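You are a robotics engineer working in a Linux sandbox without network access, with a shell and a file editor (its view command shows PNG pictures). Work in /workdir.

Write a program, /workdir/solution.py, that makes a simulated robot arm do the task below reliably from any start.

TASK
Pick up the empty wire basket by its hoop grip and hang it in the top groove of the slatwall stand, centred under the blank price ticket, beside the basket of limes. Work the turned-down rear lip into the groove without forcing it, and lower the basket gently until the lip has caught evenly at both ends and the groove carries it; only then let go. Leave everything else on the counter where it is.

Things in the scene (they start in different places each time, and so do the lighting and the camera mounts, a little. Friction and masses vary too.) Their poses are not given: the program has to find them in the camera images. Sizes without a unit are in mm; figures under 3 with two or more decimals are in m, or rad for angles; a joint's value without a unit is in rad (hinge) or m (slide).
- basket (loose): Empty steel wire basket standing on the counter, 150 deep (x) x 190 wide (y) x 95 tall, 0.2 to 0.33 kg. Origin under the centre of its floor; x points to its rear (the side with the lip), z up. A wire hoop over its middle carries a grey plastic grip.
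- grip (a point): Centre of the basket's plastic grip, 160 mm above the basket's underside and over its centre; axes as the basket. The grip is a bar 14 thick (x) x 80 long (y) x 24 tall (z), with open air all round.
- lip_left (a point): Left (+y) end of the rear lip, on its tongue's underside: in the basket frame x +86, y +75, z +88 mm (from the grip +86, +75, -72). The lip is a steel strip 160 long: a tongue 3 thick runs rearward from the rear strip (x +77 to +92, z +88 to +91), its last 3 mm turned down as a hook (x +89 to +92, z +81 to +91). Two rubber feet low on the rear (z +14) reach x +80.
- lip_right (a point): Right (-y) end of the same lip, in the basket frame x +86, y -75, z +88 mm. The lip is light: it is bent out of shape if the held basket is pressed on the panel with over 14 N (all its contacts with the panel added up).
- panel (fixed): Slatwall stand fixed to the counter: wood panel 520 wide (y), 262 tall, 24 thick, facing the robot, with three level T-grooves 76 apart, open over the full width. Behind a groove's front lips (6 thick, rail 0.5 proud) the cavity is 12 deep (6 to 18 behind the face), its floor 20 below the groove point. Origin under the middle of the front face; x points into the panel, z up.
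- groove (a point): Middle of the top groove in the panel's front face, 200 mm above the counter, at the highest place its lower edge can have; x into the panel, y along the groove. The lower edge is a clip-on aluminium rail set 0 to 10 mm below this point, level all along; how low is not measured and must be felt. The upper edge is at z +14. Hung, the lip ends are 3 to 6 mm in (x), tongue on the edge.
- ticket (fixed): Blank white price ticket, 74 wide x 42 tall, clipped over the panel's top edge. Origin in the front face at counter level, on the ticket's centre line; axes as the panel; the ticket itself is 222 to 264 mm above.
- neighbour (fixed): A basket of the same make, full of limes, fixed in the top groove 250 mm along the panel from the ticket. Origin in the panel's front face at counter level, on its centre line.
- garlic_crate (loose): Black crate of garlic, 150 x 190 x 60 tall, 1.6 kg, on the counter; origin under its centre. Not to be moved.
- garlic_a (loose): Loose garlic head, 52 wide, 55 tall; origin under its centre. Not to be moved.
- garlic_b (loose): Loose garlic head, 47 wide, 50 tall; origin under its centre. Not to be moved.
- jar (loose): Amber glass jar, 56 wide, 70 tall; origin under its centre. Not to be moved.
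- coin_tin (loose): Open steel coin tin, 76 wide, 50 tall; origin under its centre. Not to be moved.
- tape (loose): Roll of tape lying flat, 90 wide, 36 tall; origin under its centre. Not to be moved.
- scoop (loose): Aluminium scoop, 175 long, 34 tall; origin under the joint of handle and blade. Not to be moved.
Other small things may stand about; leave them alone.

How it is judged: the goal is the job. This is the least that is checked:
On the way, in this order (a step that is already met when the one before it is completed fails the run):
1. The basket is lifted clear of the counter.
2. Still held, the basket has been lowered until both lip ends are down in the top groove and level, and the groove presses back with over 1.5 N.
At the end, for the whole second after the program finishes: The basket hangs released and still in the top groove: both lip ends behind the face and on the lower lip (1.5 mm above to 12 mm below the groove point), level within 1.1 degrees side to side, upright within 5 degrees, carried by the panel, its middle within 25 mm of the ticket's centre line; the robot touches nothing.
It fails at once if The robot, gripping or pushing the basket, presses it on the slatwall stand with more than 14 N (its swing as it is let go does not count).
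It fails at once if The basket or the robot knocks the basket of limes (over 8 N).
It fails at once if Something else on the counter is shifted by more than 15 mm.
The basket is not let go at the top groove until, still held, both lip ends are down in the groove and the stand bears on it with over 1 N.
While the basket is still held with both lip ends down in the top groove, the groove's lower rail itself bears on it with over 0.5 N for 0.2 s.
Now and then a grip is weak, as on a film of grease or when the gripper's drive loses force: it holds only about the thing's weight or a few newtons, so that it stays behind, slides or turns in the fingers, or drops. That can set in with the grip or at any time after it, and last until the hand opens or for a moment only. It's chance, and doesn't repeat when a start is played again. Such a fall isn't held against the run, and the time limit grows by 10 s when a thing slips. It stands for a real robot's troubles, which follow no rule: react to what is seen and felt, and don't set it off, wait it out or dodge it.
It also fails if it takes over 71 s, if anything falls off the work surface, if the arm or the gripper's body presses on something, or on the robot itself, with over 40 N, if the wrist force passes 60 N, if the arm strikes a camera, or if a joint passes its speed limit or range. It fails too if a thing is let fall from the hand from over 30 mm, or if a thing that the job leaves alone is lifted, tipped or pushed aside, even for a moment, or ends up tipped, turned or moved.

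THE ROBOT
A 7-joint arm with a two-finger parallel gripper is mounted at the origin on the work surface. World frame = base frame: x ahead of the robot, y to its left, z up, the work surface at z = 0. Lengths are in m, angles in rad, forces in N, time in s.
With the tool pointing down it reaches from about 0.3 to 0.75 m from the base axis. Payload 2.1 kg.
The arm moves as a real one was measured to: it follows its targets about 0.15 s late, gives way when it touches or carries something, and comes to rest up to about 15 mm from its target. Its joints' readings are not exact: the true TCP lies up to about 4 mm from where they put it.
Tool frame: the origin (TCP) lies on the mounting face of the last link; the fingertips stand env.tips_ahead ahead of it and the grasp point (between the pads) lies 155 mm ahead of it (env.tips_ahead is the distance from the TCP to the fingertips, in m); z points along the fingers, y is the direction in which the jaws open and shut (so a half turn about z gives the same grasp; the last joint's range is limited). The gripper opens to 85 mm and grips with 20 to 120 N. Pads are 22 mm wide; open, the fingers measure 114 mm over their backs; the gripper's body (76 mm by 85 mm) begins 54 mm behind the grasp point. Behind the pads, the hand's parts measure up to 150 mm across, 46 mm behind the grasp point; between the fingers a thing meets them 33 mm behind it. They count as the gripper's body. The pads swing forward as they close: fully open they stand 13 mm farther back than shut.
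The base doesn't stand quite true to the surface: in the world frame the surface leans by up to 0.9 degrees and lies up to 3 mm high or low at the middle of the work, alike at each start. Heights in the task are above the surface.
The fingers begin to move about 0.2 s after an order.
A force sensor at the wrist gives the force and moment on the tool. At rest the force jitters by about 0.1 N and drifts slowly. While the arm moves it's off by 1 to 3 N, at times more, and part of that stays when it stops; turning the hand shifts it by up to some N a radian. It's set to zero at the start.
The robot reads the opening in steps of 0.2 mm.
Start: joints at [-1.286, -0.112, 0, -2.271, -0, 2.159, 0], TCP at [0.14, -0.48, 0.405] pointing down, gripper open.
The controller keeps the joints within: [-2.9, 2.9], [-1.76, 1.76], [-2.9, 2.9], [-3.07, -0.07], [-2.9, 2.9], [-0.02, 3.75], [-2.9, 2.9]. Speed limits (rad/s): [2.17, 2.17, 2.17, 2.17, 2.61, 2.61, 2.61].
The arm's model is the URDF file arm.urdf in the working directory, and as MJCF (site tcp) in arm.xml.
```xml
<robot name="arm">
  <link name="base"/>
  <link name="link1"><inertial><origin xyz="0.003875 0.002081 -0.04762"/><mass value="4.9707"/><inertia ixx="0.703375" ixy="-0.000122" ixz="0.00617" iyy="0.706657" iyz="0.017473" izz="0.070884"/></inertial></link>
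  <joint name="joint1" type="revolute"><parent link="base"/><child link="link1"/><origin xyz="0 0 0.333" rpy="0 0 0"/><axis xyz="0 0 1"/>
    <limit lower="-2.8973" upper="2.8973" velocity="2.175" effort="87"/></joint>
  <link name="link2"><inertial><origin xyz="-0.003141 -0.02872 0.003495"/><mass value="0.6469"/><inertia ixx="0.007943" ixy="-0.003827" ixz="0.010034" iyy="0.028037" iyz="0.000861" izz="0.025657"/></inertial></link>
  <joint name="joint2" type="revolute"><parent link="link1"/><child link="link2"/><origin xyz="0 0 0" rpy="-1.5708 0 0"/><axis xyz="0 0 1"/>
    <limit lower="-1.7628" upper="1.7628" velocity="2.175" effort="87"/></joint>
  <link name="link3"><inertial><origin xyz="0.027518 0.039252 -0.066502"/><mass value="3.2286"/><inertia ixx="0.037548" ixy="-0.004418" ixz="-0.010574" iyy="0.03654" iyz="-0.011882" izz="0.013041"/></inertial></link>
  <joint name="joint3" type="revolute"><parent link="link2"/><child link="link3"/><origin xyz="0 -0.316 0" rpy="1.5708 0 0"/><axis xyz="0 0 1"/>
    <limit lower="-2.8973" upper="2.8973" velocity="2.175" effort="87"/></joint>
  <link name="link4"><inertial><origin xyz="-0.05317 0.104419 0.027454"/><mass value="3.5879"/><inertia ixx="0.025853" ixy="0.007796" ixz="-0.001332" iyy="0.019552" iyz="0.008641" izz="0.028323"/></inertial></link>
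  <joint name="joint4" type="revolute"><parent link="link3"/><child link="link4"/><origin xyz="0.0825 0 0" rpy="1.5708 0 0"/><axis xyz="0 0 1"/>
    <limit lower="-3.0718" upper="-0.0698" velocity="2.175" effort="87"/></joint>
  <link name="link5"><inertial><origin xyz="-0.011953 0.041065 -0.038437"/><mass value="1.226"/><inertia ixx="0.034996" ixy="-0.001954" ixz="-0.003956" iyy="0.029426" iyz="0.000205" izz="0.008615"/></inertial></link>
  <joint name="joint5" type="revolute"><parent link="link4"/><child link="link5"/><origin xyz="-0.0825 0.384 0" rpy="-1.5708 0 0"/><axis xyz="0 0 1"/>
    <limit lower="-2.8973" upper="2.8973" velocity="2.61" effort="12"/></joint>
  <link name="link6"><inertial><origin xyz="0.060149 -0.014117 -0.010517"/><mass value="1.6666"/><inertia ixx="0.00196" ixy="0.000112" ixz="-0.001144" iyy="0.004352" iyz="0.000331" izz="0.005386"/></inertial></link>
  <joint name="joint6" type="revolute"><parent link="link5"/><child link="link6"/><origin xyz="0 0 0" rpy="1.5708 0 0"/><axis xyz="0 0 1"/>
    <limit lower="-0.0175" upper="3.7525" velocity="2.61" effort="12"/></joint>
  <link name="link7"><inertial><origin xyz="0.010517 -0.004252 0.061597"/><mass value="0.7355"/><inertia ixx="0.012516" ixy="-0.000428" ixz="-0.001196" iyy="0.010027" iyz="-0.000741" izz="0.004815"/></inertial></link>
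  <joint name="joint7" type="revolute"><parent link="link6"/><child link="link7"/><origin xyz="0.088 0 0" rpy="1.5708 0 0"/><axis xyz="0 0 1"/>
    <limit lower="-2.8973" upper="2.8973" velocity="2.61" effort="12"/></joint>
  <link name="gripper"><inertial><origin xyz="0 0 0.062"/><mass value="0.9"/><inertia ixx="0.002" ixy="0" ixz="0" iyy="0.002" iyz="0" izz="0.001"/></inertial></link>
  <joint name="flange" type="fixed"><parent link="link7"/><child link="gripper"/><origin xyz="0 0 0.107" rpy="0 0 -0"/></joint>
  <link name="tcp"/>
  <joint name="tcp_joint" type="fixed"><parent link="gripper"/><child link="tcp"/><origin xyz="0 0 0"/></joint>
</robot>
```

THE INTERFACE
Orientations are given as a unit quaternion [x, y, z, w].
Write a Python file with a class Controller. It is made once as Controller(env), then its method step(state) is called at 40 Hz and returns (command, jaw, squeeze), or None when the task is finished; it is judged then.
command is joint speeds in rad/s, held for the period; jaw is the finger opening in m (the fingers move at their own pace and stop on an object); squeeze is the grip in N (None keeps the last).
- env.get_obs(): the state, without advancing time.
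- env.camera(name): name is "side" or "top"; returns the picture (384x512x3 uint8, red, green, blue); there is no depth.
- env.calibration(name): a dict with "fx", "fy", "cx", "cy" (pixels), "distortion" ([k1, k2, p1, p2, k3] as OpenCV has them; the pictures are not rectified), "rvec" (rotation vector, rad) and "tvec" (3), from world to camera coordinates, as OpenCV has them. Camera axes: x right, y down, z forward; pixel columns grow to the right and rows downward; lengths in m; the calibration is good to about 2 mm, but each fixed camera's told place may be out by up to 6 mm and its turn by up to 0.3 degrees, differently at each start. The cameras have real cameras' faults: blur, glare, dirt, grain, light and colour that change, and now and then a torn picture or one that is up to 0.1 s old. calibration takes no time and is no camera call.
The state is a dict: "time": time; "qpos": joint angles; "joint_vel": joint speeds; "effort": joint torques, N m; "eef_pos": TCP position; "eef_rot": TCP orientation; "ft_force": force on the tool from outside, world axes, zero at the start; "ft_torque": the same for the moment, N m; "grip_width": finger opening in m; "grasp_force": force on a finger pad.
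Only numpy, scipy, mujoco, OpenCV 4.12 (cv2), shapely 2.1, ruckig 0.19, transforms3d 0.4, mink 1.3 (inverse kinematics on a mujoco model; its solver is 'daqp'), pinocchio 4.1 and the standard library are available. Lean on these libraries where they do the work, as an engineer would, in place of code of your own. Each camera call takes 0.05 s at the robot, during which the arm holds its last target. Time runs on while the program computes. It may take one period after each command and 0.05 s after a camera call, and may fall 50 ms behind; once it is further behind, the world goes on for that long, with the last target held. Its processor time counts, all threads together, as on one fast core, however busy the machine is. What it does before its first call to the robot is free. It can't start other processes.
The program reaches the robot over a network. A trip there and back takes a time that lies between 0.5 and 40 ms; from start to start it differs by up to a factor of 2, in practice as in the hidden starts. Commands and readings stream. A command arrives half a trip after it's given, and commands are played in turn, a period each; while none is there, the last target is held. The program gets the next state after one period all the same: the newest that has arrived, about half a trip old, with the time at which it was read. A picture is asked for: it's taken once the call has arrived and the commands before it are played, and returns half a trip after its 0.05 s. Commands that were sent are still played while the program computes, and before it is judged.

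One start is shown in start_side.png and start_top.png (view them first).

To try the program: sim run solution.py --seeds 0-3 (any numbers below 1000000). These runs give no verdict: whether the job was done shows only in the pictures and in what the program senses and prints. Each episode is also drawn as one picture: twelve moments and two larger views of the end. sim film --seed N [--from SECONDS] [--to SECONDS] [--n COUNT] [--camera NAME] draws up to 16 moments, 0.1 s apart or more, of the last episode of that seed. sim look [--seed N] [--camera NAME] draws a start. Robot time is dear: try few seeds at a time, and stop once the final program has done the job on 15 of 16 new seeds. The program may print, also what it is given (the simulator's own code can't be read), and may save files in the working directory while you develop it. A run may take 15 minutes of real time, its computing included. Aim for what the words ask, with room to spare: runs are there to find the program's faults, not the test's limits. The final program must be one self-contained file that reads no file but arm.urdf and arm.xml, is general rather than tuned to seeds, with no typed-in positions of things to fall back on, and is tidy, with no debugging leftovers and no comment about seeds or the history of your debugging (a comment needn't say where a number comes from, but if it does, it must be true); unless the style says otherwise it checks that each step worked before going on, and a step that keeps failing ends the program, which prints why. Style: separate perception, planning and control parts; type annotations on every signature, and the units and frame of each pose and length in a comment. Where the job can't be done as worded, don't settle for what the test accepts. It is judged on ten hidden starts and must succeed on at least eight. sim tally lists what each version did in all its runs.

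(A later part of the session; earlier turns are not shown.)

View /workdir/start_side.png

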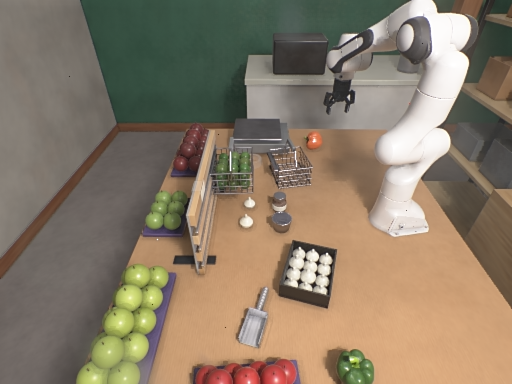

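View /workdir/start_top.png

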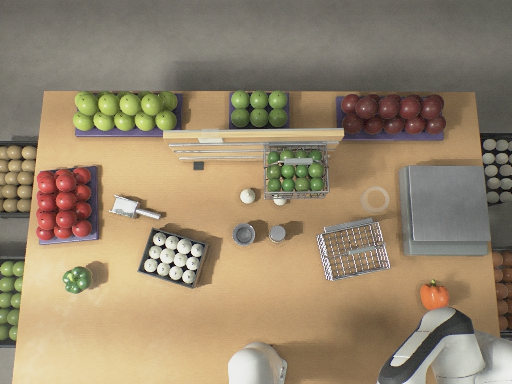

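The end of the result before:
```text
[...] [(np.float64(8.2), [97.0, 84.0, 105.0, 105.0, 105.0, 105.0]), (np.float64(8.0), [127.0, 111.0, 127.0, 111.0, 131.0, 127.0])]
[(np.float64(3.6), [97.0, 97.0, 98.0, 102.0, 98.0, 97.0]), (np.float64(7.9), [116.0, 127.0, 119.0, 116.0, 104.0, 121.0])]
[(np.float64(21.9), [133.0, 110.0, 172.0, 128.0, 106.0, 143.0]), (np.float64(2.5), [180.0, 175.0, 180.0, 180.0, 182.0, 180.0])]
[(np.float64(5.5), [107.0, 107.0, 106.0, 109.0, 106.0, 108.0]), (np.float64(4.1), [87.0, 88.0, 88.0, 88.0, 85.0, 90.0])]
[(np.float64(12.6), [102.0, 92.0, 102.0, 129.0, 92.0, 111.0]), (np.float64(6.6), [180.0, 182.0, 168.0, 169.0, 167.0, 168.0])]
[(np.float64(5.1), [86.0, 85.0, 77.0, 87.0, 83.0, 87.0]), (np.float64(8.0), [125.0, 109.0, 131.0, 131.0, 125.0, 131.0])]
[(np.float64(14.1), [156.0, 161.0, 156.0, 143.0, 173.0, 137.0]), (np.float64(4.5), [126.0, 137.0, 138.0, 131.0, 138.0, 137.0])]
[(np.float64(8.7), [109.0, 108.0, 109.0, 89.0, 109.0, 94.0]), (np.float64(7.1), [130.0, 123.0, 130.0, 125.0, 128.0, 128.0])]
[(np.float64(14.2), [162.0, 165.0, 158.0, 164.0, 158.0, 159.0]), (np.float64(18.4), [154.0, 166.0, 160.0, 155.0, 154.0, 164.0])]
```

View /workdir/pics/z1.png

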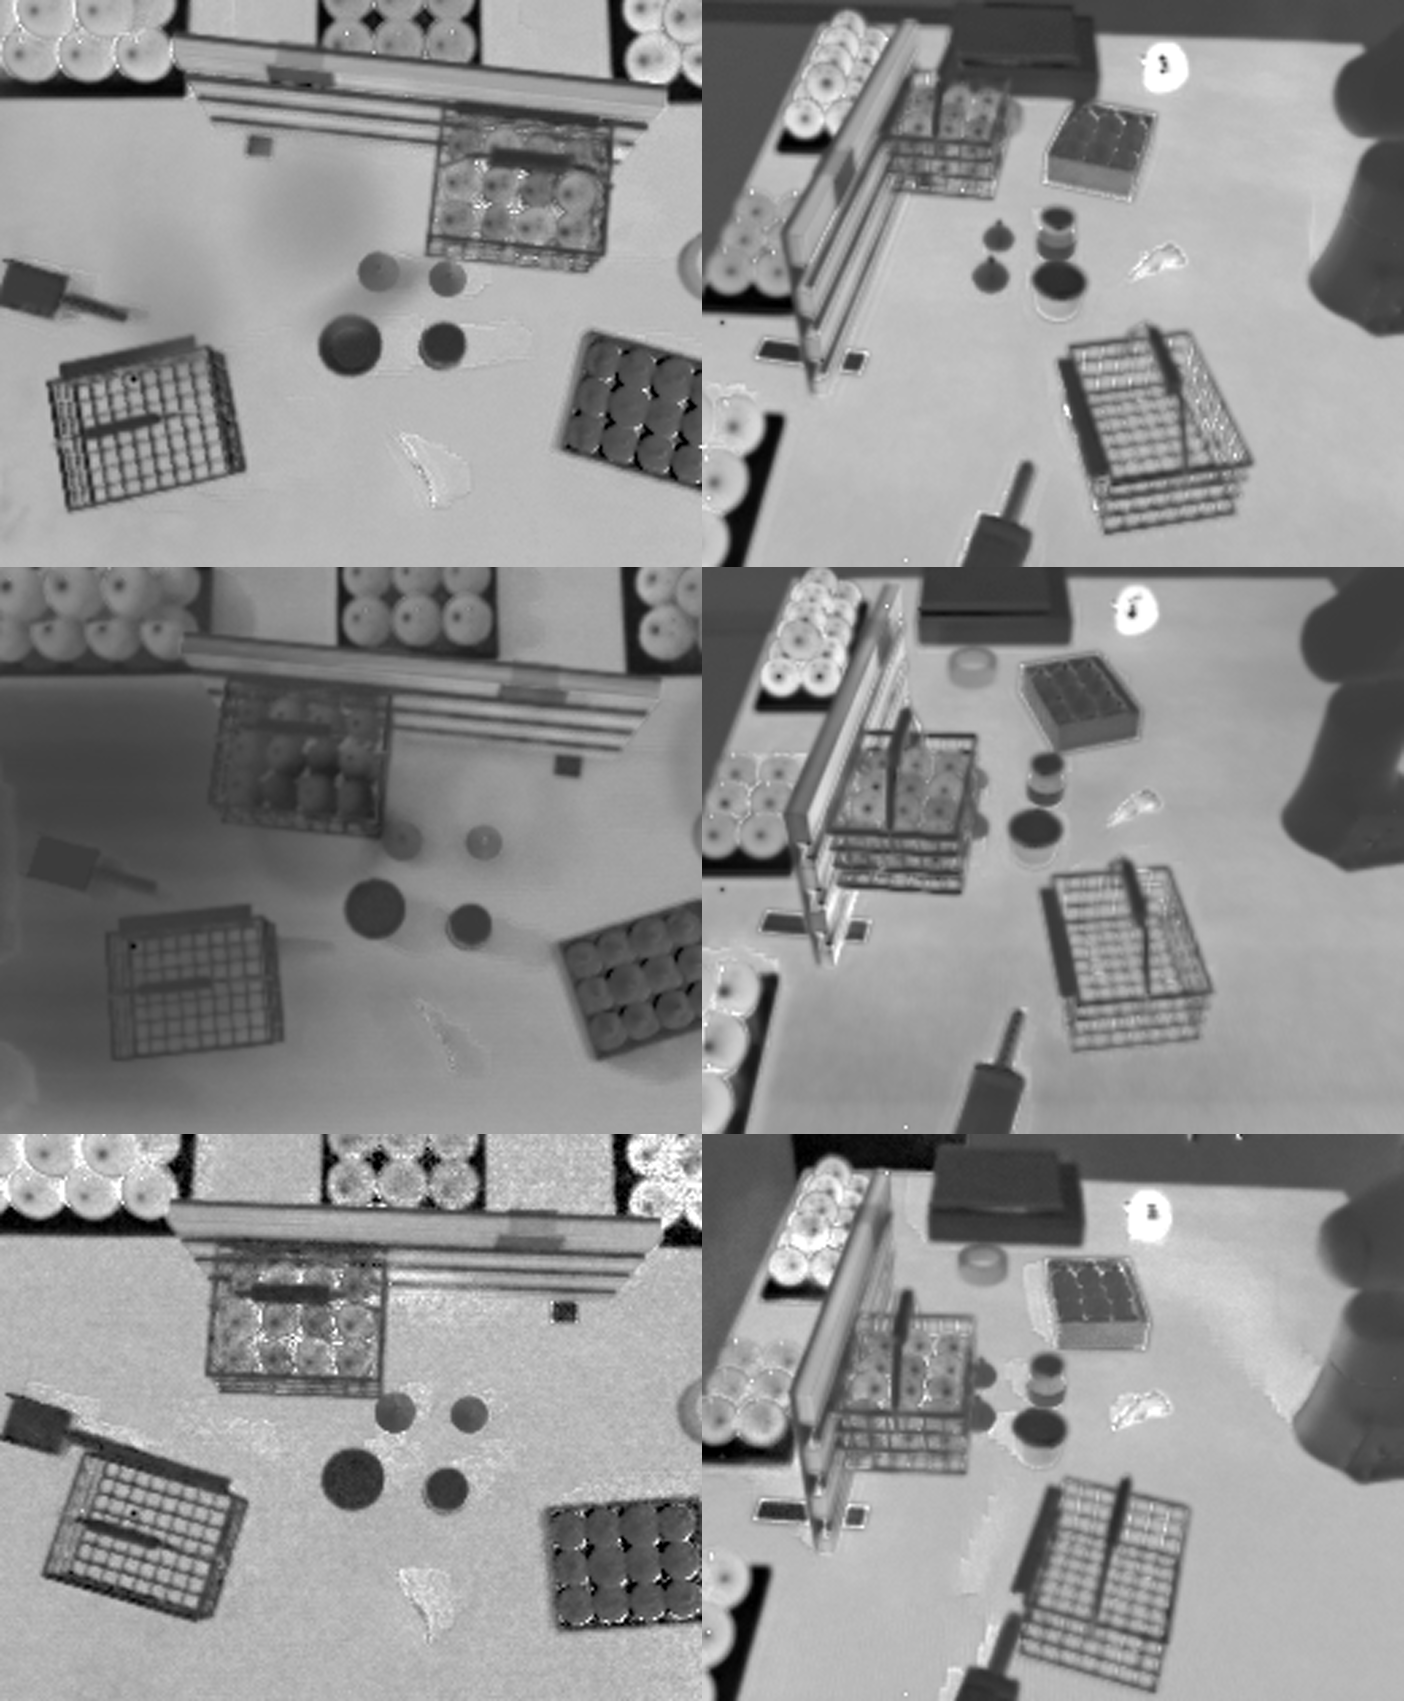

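```bash
cd /workdir; cat > dev/p1.py <<'E'
"""Hang the empty wire basket in the top groove of the slatwall stand.

Units are m, rad, s and N throughout. Frames:
  world   the robot's base: x ahead, y left, z up
  basket  under the centre of its floor: x towards the lip, z up
  stand   in the panel's face at counter level, under the ticket: x into the panel, z up
  hand    at the grasp point between the pads, with the axes of a basket held upright
A pose is a 4x4 matrix that maps the named frame to the world unless stated otherwise.
"""
from __future__ import annotations

from collections import deque
from dataclasses import dataclass
from typing import Any, Callable, Generator, Optional, Sequence

import cv2
import mujoco
import numpy as np
from scipy.optimize import minimize
from scipy.spatial.transform import Rotation

Array = np.ndarray
State = dict[str, Any]

# Basket geometry (m, basket frame).
GRIP_Z = 0.160
HOOK_OUT_X = 0.092
HOOK_IN_X = 0.089
HOOK_TOP_Z = 0.091
HOOK_BOTTOM_Z = 0.081
TONGUE_Z = 0.088
LIP_HALF_LENGTH = 0.080

# Stand geometry (m, stand frame).
RAIL_HIGHEST_Z = 0.200
RAIL_LOWEST_Z = 0.190
GROOVE_TOP_Z = 0.214
RAIL_THICKNESS = 0.006
NEIGHBOUR_SPACING = 0.250
HUNG_ORIGIN = np.array([-0.081, 0.0, 0.107])  # origin of a hung basket, rail at mid height


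def make_pose(position: Sequence[float] = (0, 0, 0), turn: Sequence[float] = (0, 0, 0)) -> Array:
    """Pose from a position (m) and a rotation vector (rad), both in the parent frame."""
    pose = np.eye(4)
    pose[:3, :3] = cv2.Rodrigues(np.asarray(turn, float))[0]
    pose[:3, 3] = position
    return pose


def transform(pose: Array, points: Array) -> Array:
    """Points (m) from the pose's own frame to its parent frame."""
    return points @ pose[:3, :3].T + pose[:3, 3]


def yaw_of(pose: Array) -> float:
    """Heading (rad) of the pose's x axis about the parent's z axis."""
    return float(np.arctan2(pose[1, 0], pose[0, 0]))


def turn_of(pose: Array) -> Array:
    """Rotation vector (rad, parent frame) of a pose or a rotation matrix."""
    return Rotation.from_matrix(pose[:3, :3]).as_rotvec()


# ----------------------------------------------------------------------------- perception

def polyline(corners: Sequence[Sequence[float]], pitch: float) -> Array:
    """Points about `pitch` (m) apart along a chain of corners (m, any frame)."""
    chain = np.asarray(corners, float)
    runs = []
    for start, end in zip(chain[:-1], chain[1:]):
        count = max(1, round(np.linalg.norm(end - start) / pitch))
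        runs.append(start + np.outer((np.arange(count) + 0.5) / count, end - start))
    return np.vstack(runs)


def bar_along_y(x: float, z: float, half_length: float) -> list[tuple[float, float, float]]:
    """Ends (m, model frame) of a line centred on y = 0."""
    return [(x, -half_length, z), (x, half_length, z)]


def basket_model(pitch: float, filled: bool = False) -> Array:
    """Points (m, basket frame) on the basket's grey parts; fruit hides the lower ones."""
    hx, hy = 0.074, 0.094
    ring_heights = (0.094,) if filled else (0.002, 0.033, 0.063, 0.093, 0.095)
    lines = [[(hx, hy, z), (-hx, hy, z), (-hx, -hy, z), (hx, -hy, z), (hx, hy, z)]
             for z in ring_heights]
    lines += [bar_along_y(x, GRIP_Z + z, 0.040) for x in (-0.004, 0.004) for z in (-0.008, 0, 0.008)]
    lines += [[(0, s * 0.040, GRIP_Z), (0, s * 0.058, GRIP_Z), (0, s * 0.097, 0.095)] for s in (-1, 1)]
    if not filled:
        lines += [bar_along_y(x, 0.090, LIP_HALF_LENGTH) for x in (0.081, 0.085, 0.089)]
        lines += [bar_along_y(x, 0.002, hy) for x in np.linspace(-hx, hx, 8)[1:-1]]
        lines += [[(-hx, y, 0.002), (hx, y, 0.002)] for y in np.linspace(-hy, hy, 10)[1:-1]]
    return np.vstack([polyline(line, pitch) for line in lines])


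def ticket_model(pitch: float) -> Array:
    """Points (m, stand frame) on the price ticket."""
    return np.vstack([polyline(bar_along_y(-0.001, z, 0.037), pitch)
                      for z in np.linspace(0.226, 0.260, 6)])


def stand_model(pitch: float, limes_side: int) -> Array:
    """Points (m, stand frame) on the rails, back plate, ticket and the basket of limes."""
    free_end, limes_edge, far_end = -limes_side * 0.10, limes_side * 0.15, limes_side * 0.35
    lines = [[(0, free_end, z), (0, limes_edge, z)] for z in (0.198, 0.122, 0.046)]
    lines += [[(0.021, free_end, 0.262), (0.021, far_end, 0.262)]]
    limes = basket_model(pitch, filled=True) + HUNG_ORIGIN + (0, limes_side * NEIGHBOUR_SPACING, 0)
    return np.vstack([polyline(line, pitch / 2) for line in lines] + [ticket_model(pitch), limes])


class View:
    """One camera's picture, reduced to how much greyer each pixel is than its surroundings."""

    def __init__(self, calibration: dict[str, Any], frames: Sequence[Array]) -> None:
        self.calibration = calibration
        self.world_to_camera = make_pose(calibration["tvec"], calibration["rvec"])
        stack = np.asarray(frames, np.float32)
        red, blue = stack[..., 0], stack[..., 2]
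        greyness = np.median((blue - red) / (blue + red + 10), axis=0)
        self.fine = self._contrast(greyness, 0.7, 3.0)
        self.coarse = self._contrast(greyness, 1.2, 4.0)

    @staticmethod
    def _contrast(image: Array, inner: float, outer: float) -> Array:
        """Band-pass between two blur radii (pixels), scaled by the local contrast."""
        band = cv2.GaussianBlur(image, (0, 0), inner) - cv2.GaussianBlur(image, (0, 0), outer)
        spread = np.sqrt(cv2.GaussianBlur(band * band, (0, 0), 6.0) + 0.004 ** 2)
        return np.clip(band / spread, -2, 2)

    def project(self, points: Array) -> Array:
        """Pixels (column, row) of points (m, world)."""
        c = self.calibration
        k1, k2, p1, p2, k3 = c["distortion"]
        local = transform(self.world_to_camera, points)
        x, y = local[..., 0] / local[..., 2], local[..., 1] / local[..., 2]
        r2 = x * x + y * y
        radial = 1 + r2 * (k1 + r2 * (k2 + r2 * k3))
        column = c["fx"] * (x * radial + 2 * p1 * x * y + p2 * (r2 + 2 * x * x)) + c["cx"]
        row = c["fy"] * (y * radial + 2 * p2 * x * y + p1 * (r2 + 2 * y * y)) + c["cy"]
        return np.stack([column, row], axis=-1)

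    def sample(self, image: Array, points: Array) -> Array:
        """Values of one of this view's images at points (m, world); zero outside the picture."""
        pixels = self.project(points)
        return map_coordinates(image, [pixels[..., 1], pixels[..., 0]], order=1)

    def match(self, model: Array, pose: Array) -> float:
        """Mean contrast on the model's points (m, model frame) at a world pose."""
        return float(self.sample(self.fine, transform(pose, model)).mean())


def sweep(view: View, model: Array, yaws: Array, count: int) -> list[Array]:
    """The best distinct upright world poses of a model standing within the arm's reach."""
    cell, margin = 0.004, int(np.linalg.norm(model[:, :2], axis=1).max() / 0.004) + 2
    xs, ys = np.arange(0.15, 0.85, cell), np.arange(-0.60, 0.60, cell)  # m, world
    grid = np.stack(np.meshgrid(xs[0] + cell * np.arange(-margin, len(xs) + margin),
                                ys[0] + cell * np.arange(-margin, len(ys) + margin),
                                [0.0], indexing="ij"), axis=-1)[:, :, 0]
    heights = np.round(model[:, 2] / 0.015) * 0.015
    layers = {z: view.sample(view.coarse, grid + (0, 0, z)) for z in np.unique(heights)}
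    peaks = []
    for yaw in yaws:
        turned = transform(make_pose(turn=(0, 0, yaw)), model)
        votes = np.zeros((len(xs), len(ys)), np.float32)
        for (i, j), z in zip(np.round(turned[:, :2] / cell).astype(int) + margin, heights):
            votes += layers[z][i:i + len(xs), j:j + len(ys)]
        i, j = np.unravel_index(votes.argmax(), votes.shape)
        peaks.append((votes[i, j], make_pose((xs[i], ys[j], 0), (0, 0, yaw))))
    peaks.sort(key=lambda peak: -peak[0])
    return [pose for _, pose in peaks[:count]]


def refine(view: View, model: Array, pose: Array, axes: Sequence[int]) -> tuple[float, Array]:
    units = np.array([0.003] * 3 + [0.02] * 3)
    def moved(step: Array) -> Array:
        twist = np.zeros(6)
        twist[list(axes)] = step * units[list(axes)]
        return pose @ make_pose(twist[:3], twist[3:])
    simplex = np.vstack([np.zeros(len(axes)), np.eye(len(axes))])
    best = minimize(lambda step: -view.match(model, moved(step)), simplex[0], method="Nelder-Mead",
                    options={"initial_simplex": simplex, "xatol": 0.02, "fatol": 1e-3})
    return -best.fun, moved(best.x)
from scipy.ndimage import map_coordinates
E
cat > dev/t1.py <<'E'
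import sys,pickle,time;sys.path.insert(0,'dev')
from p1 import *
cv2.setNumThreads(1)
def f(s,p): return '%.2f (%.1f %.1f %.2f)'%(s,p[0,3]*1e3,p[1,3]*1e3,np.degrees(yaw_of(p)))
def near(v,m,p):
    c=[p@make_pose((x,y,0)) for x in np.arange(-.018,.019,.003) for y in np.arange(-.024,.025,.004)]
    return refine(v,m,max(c,key=lambda q:v.match(m[::2],q)),(0,1,5))
tiles=[]
for i in range(12):
    d=pickle.load(open(f'data/s{i}.pkl','rb'));t=time.process_time()
    V={n:View(d['cal'][n],d['im'][n][:5]) for n in('top','side')}
    bm=basket_model(.004)
    c=sorted([refine(V['top'],bm,p,(0,1,5)) for p in sweep(V['top'],basket_model(.02),np.radians(np.arange(0,360,4)),8)],key=lambda a:-a[0])
    b=c[0];b2=near(V['side'],bm,b[1])
    t1=time.process_time()
    st=[]
    for sd in(-1,1):
        st.append(max([refine(V['top'],stand_model(.004,sd),p,(0,1,5))+(sd,) for p in sweep(V['top'],stand_model(.02,sd),np.radians(np.arange(-30,30,1.5)),3)],key=lambda a:a[0]))
    st.sort(key=lambda a:-a[0]);s=st[0];sm=stand_model(.004,s[2]);s2=near(V['side'],sm,s[1])
    print(i,f(*b),f(*b2),[round(float(a[0]),2) for a in c if a[0]<b[0]-.03][:1],'|',f(*s[:2]),f(*s2),s[2],'%.2f'%st[1][0],'t %.1f %.1f'%(t1-t,time.process_time()-t1))
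    if i in(0,5,11):
      r=[]
      for n,(x,y),ps in(('top',(125,105),(b[1],s[1])),('side',(160,120),(b2[1],s2[1]))):
        w=270 if n=='top' else 200
        im=cv2.resize(np.median(d['im'][n],0).astype(np.uint8)[y:y+200,x:x+w,::-1],None,fx=4,fy=4,interpolation=cv2.INTER_CUBIC)
        for m,p in zip((bm,sm),ps):
            for u in V[n].project(transform(p,m)): cv2.circle(im,tuple(np.round((u-(x,y)+.5)*4-.5).astype(int)),0,(0,0,255),-1)
        r.append(im)
      tiles.append(np.hstack(r))
cv2.imwrite('pics/z1.png',np.vstack(tiles[:2]))
E
OMP_NUM_THREADS=1 python3 dev/t1.py
```

View /workdir/pics/z1.png

```text
0 0.92 (348.2 301.0 12.20) 0.79 (341.5 302.6 12.45) [0.78] | 1.34 (716.6 108.6 -6.35) 1.24 (708.4 120.3 -6.36) -1 0.69 t 0.5 0.4
1 0.94 (351.7 -291.4 -12.55) 0.66 (356.5 -302.9 -10.33) [0.8] | 1.04 (673.9 171.8 6.43) 0.84 (676.7 166.8 7.26) -1 0.68 t 0.5 0.4
2 0.94 (372.2 288.8 15.97) 0.84 (373.7 295.3 15.88) [0.81] | 1.27 (702.3 112.4 -5.21) 1.14 (702.2 125.4 -5.00) -1 0.83 t 0.5 0.4
3 0.94 (365.0 -285.4 -7.35) 0.63 (367.0 -290.3 -7.11) [0.8] | 1.21 (674.2 105.0 1.50) 0.78 (673.6 104.6 1.43) -1 0.85 t 0.5 0.4
4 0.89 (366.7 308.1 15.50) 0.72 (370.0 311.9 16.12) [0.76] | 1.33 (717.0 127.2 -5.62) 1.20 (721.6 137.4 -5.53) -1 0.65 t 0.5 0.4
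5 0.96 (356.5 -281.1 -3.84) 0.51 (361.7 -282.1 -6.97) [0.81] | 1.19 (695.8 -102.4 -3.30) 0.63 (696.6 -98.8 -3.84) 1 0.69 t 0.5 0.4
6 0.92 (372.6 299.6 -15.52) 0.95 (374.8 306.8 -15.95) [0.77] | 1.24 (689.1 -138.3 -1.51) 0.82 (689.2 -134.3 -2.08) 1 0.76 t 0.5 0.4
7 0.89 (355.5 287.5 17.08) 0.82 (357.6 292.0 16.79) [0.76] | 1.34 (703.0 158.2 -3.27) 1.27 (707.0 161.5 -3.29) -1 0.85 t 0.5 0.4
8 0.93 (349.8 299.7 -8.49) 0.93 (345.2 295.1 -8.29) [0.78] | 1.23 (694.6 -89.6 3.40) 0.97 (693.0 -92.4 3.74) 1 0.75 t 0.5 0.4
9 0.92 (378.1 311.4 -6.59) 0.88 (373.4 318.7 -6.11) [0.8] | 0.94 (721.1 -139.7 3.44) 0.65 (718.8 -123.8 3.63) 1 0.63 t 0.5 0.4
10 0.88 (368.9 302.1 -12.42) 0.92 (367.5 309.9 -11.64) [0.75] | 1.33 (720.8 103.0 -4.71) 1.19 (719.7 117.4 -4.39) -1 0.69 t 0.5 0.4
11 0.88 (343.7 274.7 5.81) 0.87 (355.8 272.9 6.20) [0.76] | 1.05 (657.1 -125.1 -6.52) 0.79 (670.2 -125.3 -6.55) 1 0.75 t 0.5 0.4
```

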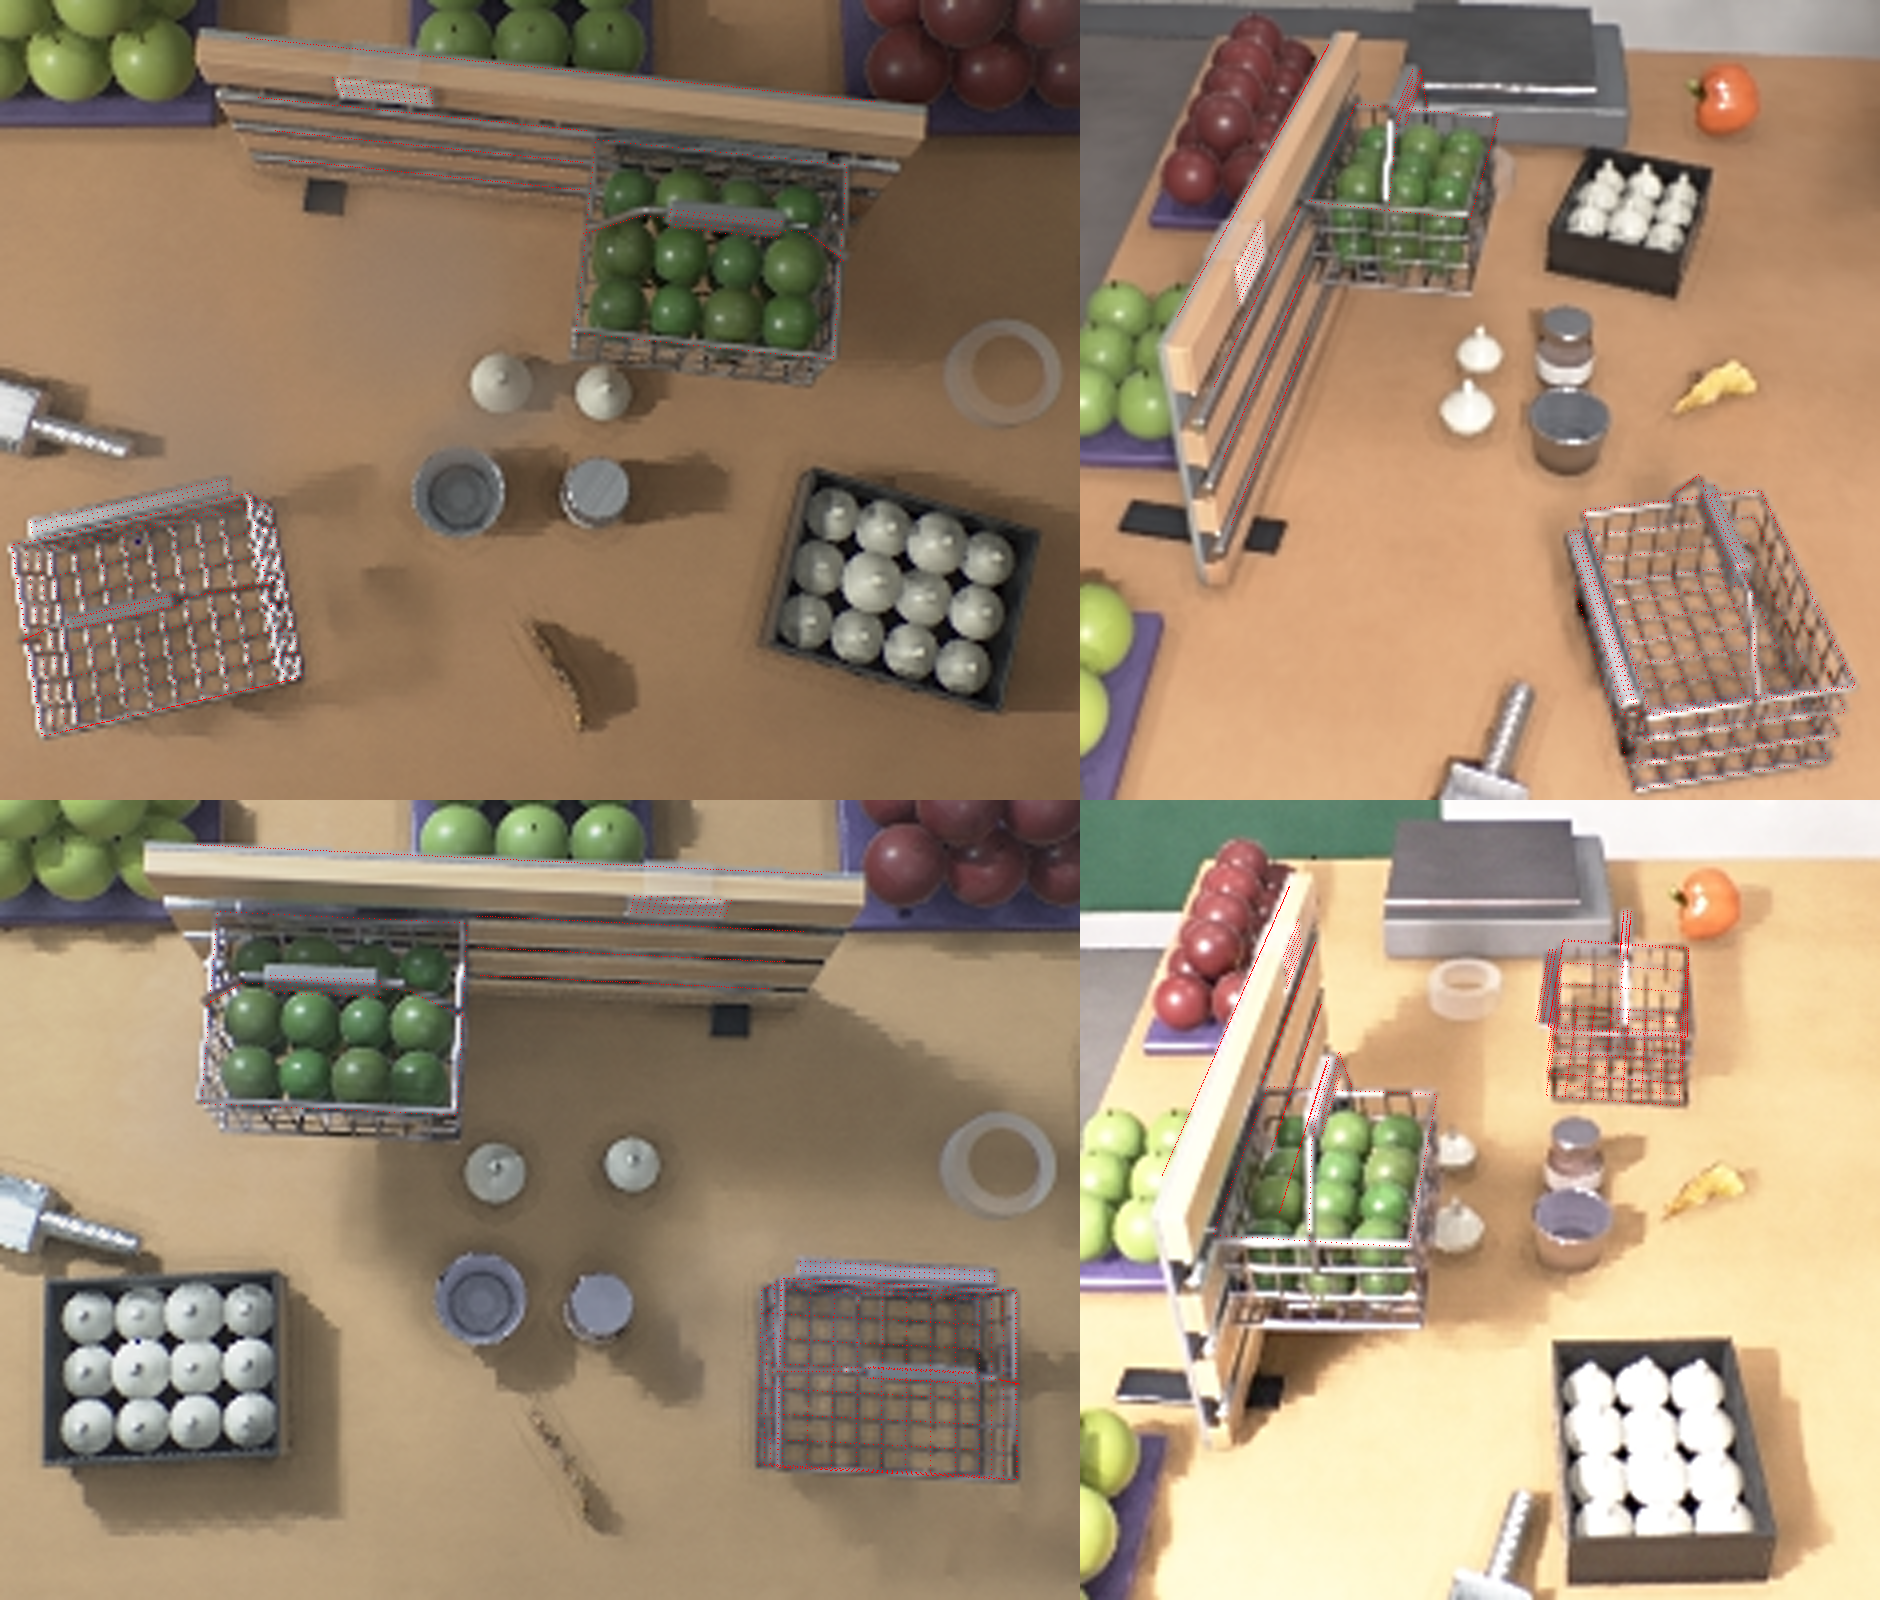

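```bash
cd /workdir; cat > dev/c1.py <<'E'
import pickle
DT=0.025
HAND_IN_TCP=np.array([[0,1,0,0],[1,0,0,0],[0,0,-1,0.155],[0,0,0,1.]])
class Kin:
    def __init__(s):
        s.m=mujoco.MjModel.from_xml_path('arm.xml');s.d=mujoco.MjData(s.m);s.h=HAND_IN_TCP.copy()
    def fk(s,q):
        s.d.qpos[:]=q;mujoco.mj_kinematics(s.m,s.d);T=np.eye(4);T[:3,:3]=s.d.site_xmat[0].reshape(3,3);T[:3,3]=s.d.site_xpos[0];return T@s.h
    def jac(s,q):
        T=s.fk(q);mujoco.mj_comPos(s.m,s.d);J=np.zeros((6,7));mujoco.mj_jac(s.m,s.d,J[:3],J[3:],T[:3,3].copy(),s.m.site_bodyid[0]);return J
    def ik(s,T,q):
        q=q.copy()
        for _ in range(3):
            C=s.fk(q);e=np.r_[T[:3,3]-C[:3,3],turn_of(T[:3,:3]@C[:3,:3].T)];J=s.jac(q)
            f=[0,1,3,4,5,6];q[f]+=np.linalg.solve(J[:,f],e)
        return q
def near(v,m,p):
    c=[p@make_pose((x,y,0)) for x in np.arange(-.018,.019,.003) for y in np.arange(-.024,.025,.004)]
    return refine(v,m,max(c,key=lambda q:v.match(m[::2],q)),(0,1,5))
class Controller:
    def __init__(s,env):
        s.env=env;s.k=Kin();s.g=None;s.log=[];s.pics={};s.tag='';s.jaw=.085;s.sq=60;s.ki=2.
    def step(s,st):
        s.st=st
        if s.g is None:
            s.qd=st['qpos'].copy();s.qc=s.qd.copy();s.b=np.zeros(7);s.hist=deque([s.qd]*7,7);s.T=s.k.fk(s.qd);s.g=s.run()
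        s.H=s.k.fk(st['qpos'])
        try: next(s.g)
        except StopIteration:
            pickle.dump((s.log,s.pics,s.S,s.B),open('data/log_%.6f.pkl'%abs(s.env.calibration('top')['tvec'][0]),'wb'));return None
        s.qd=s.k.ik(s.T,s.qd);s.hist.append(s.qd);s.b+=s.ki*DT*(s.hist[0]-st['qpos'])
        v=np.clip((s.qd+s.b-s.qc)/DT,-1.5,1.5);s.qc=s.qc+v*DT
        s.log.append(dict(st,tag=s.tag,qd=s.qd,qc=s.qc,T=s.T,H=s.H))
        return v,s.jaw,s.sq
    def look(s,name):
        fr={n:[s.env.camera(n) for _ in range(3)] for n in('top','side')};cal={n:s.env.calibration(n) for n in fr}
        s.pics[name]=dict(im=fr,cal=cal,H=s.H);return {n:View(cal[n],fr[n]) for n in fr}
    def move(s,T,dur,tag,stop=None,lin=False):
        s.tag=tag;A=s.T.copy();r=turn_of(T[:3,:3]@A[:3,:3].T);n=int(dur/DT)
        for i in range(1,n+1):
            u=i/n
            if not lin:u=u**3*(10-15*u+6*u*u)
            s.T=make_pose(turn=r*u)@A;s.T[:3,3]=A[:3,3]+(T[:3,3]-A[:3,3])*u
            yield
            if stop and stop():return
    def wait(s,d,tag):
        s.tag=tag
        for i in range(int(d/DT)):yield
    def run(s):
        V=s.look('start');bm=basket_model(.004)
        B=max([refine(V['top'],bm,p,(0,1,5)) for p in sweep(V['top'],basket_model(.02),np.radians(np.arange(0,360,4)),8)],key=lambda a:a[0])[1]
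        B[0,3]=(B[0,3]+near(V['side'],bm,B)[1][0,3])/2
        _,S,sd=max([refine(V['top'],stand_model(.004,sd),p,(0,1,5))+(sd,) for sd in(-1,1) for p in sweep(V['top'],stand_model(.02,sd),np.radians(np.arange(-30,30,1.5)),3)],key=lambda a:a[0])
        S[0,3]=(S[0,3]+near(V['side'],stand_model(.004,sd),S)[1][0,3])/2
        s.S,s.B=S,B
        print('hand yaw',yaw_of(s.T))
        yield from s.move(B@make_pose((0,0,.25)),3,'over')
        yield from s.move(B@make_pose((0,0,.16)),1.5,'down')
        yield from s.wait(1,'w0');s.jaw=0
        yield from s.wait(1.5,'close');s.look('grasp')
        yield from s.move(B@make_pose((0,0,.295)),2,'lift')
        yield from s.wait(1,'w1');s.look('lift')
        z=.214+.010+.069
        yield from s.move(S@make_pose((-.31,0,z)),2.5,'carry')
        yield from s.move(S@make_pose((-.112,0,z)),2,'carry2')
        yield from s.wait(2,'w2');s.look('pre')
        f0=s.st['ft_force'].copy();F=lambda:S[:3,:3].T@(s.st['ft_force']-f0)
        yield from s.move(S@make_pose((-.072,0,z)),5,'touch',lambda:F()[0]<-3.5,True)
        s.ki=0
        yield from s.wait(1,'w3');s.look('touch')
        yield from s.move(s.T@make_pose((0,0,-.024)),4,'slide',lambda:F()[2]>4 or F()[0]<-8,True)
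        yield from s.wait(1,'w4');s.look('slid')
E
cat dev/p1.py dev/c1.py > dev/x1.py; time sim run dev/x1.py --seeds 0-1; python3 -c "import matplotlib; print(matplotlib.__version__)"; ls pics data
```

```text
seed 0: ran (29.53 s, 1.02 s of it while the program computed)
  peaks (forces smoothed over 0.04 s; joint_speed as a share of its limit): {'wrist_N': 6.86, 'joint_speed': 0.75}
  printed:
    hand yaw -2.856796445974125
seed 1: ran (29.83 s, 0.97 s of it while the program computed)
  peaks (forces smoothed over 0.04 s; joint_speed as a share of its limit): {'wrist_N': 4.38, 'joint_speed': 0.51}
  printed:
    hand yaw -2.856794301916043
seed 0 drawn, picture: /workdir/pics/film_14_0.png
seed 1 drawn, picture: /workdir/pics/film_14_1.png
2 run
data:
log_0.002623.pkl
log_0.037662.pkl
s0.pkl
s1.pkl
s10.pkl
s11.pkl
s2.pkl
s3.pkl
s4.pkl
s5.pkl
s6.pkl
s7.pkl
s8.pkl
s9.pkl

pics:
all_side.png
all_top.png
film_14_0.png
film_14_1.png
look_1.png
z1.png
z2.png
z3.png

real	0m46.691s
user	0m0.022s
sys	0m0.009s
Traceback (most recent call last):
  File "<string>", line 1, in <module>
    import matplotlib; print(matplotlib.__version__)
    ^^^^^^^^^^^^^^^^^
ModuleNotFoundError: No module named 'matplotlib'
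```

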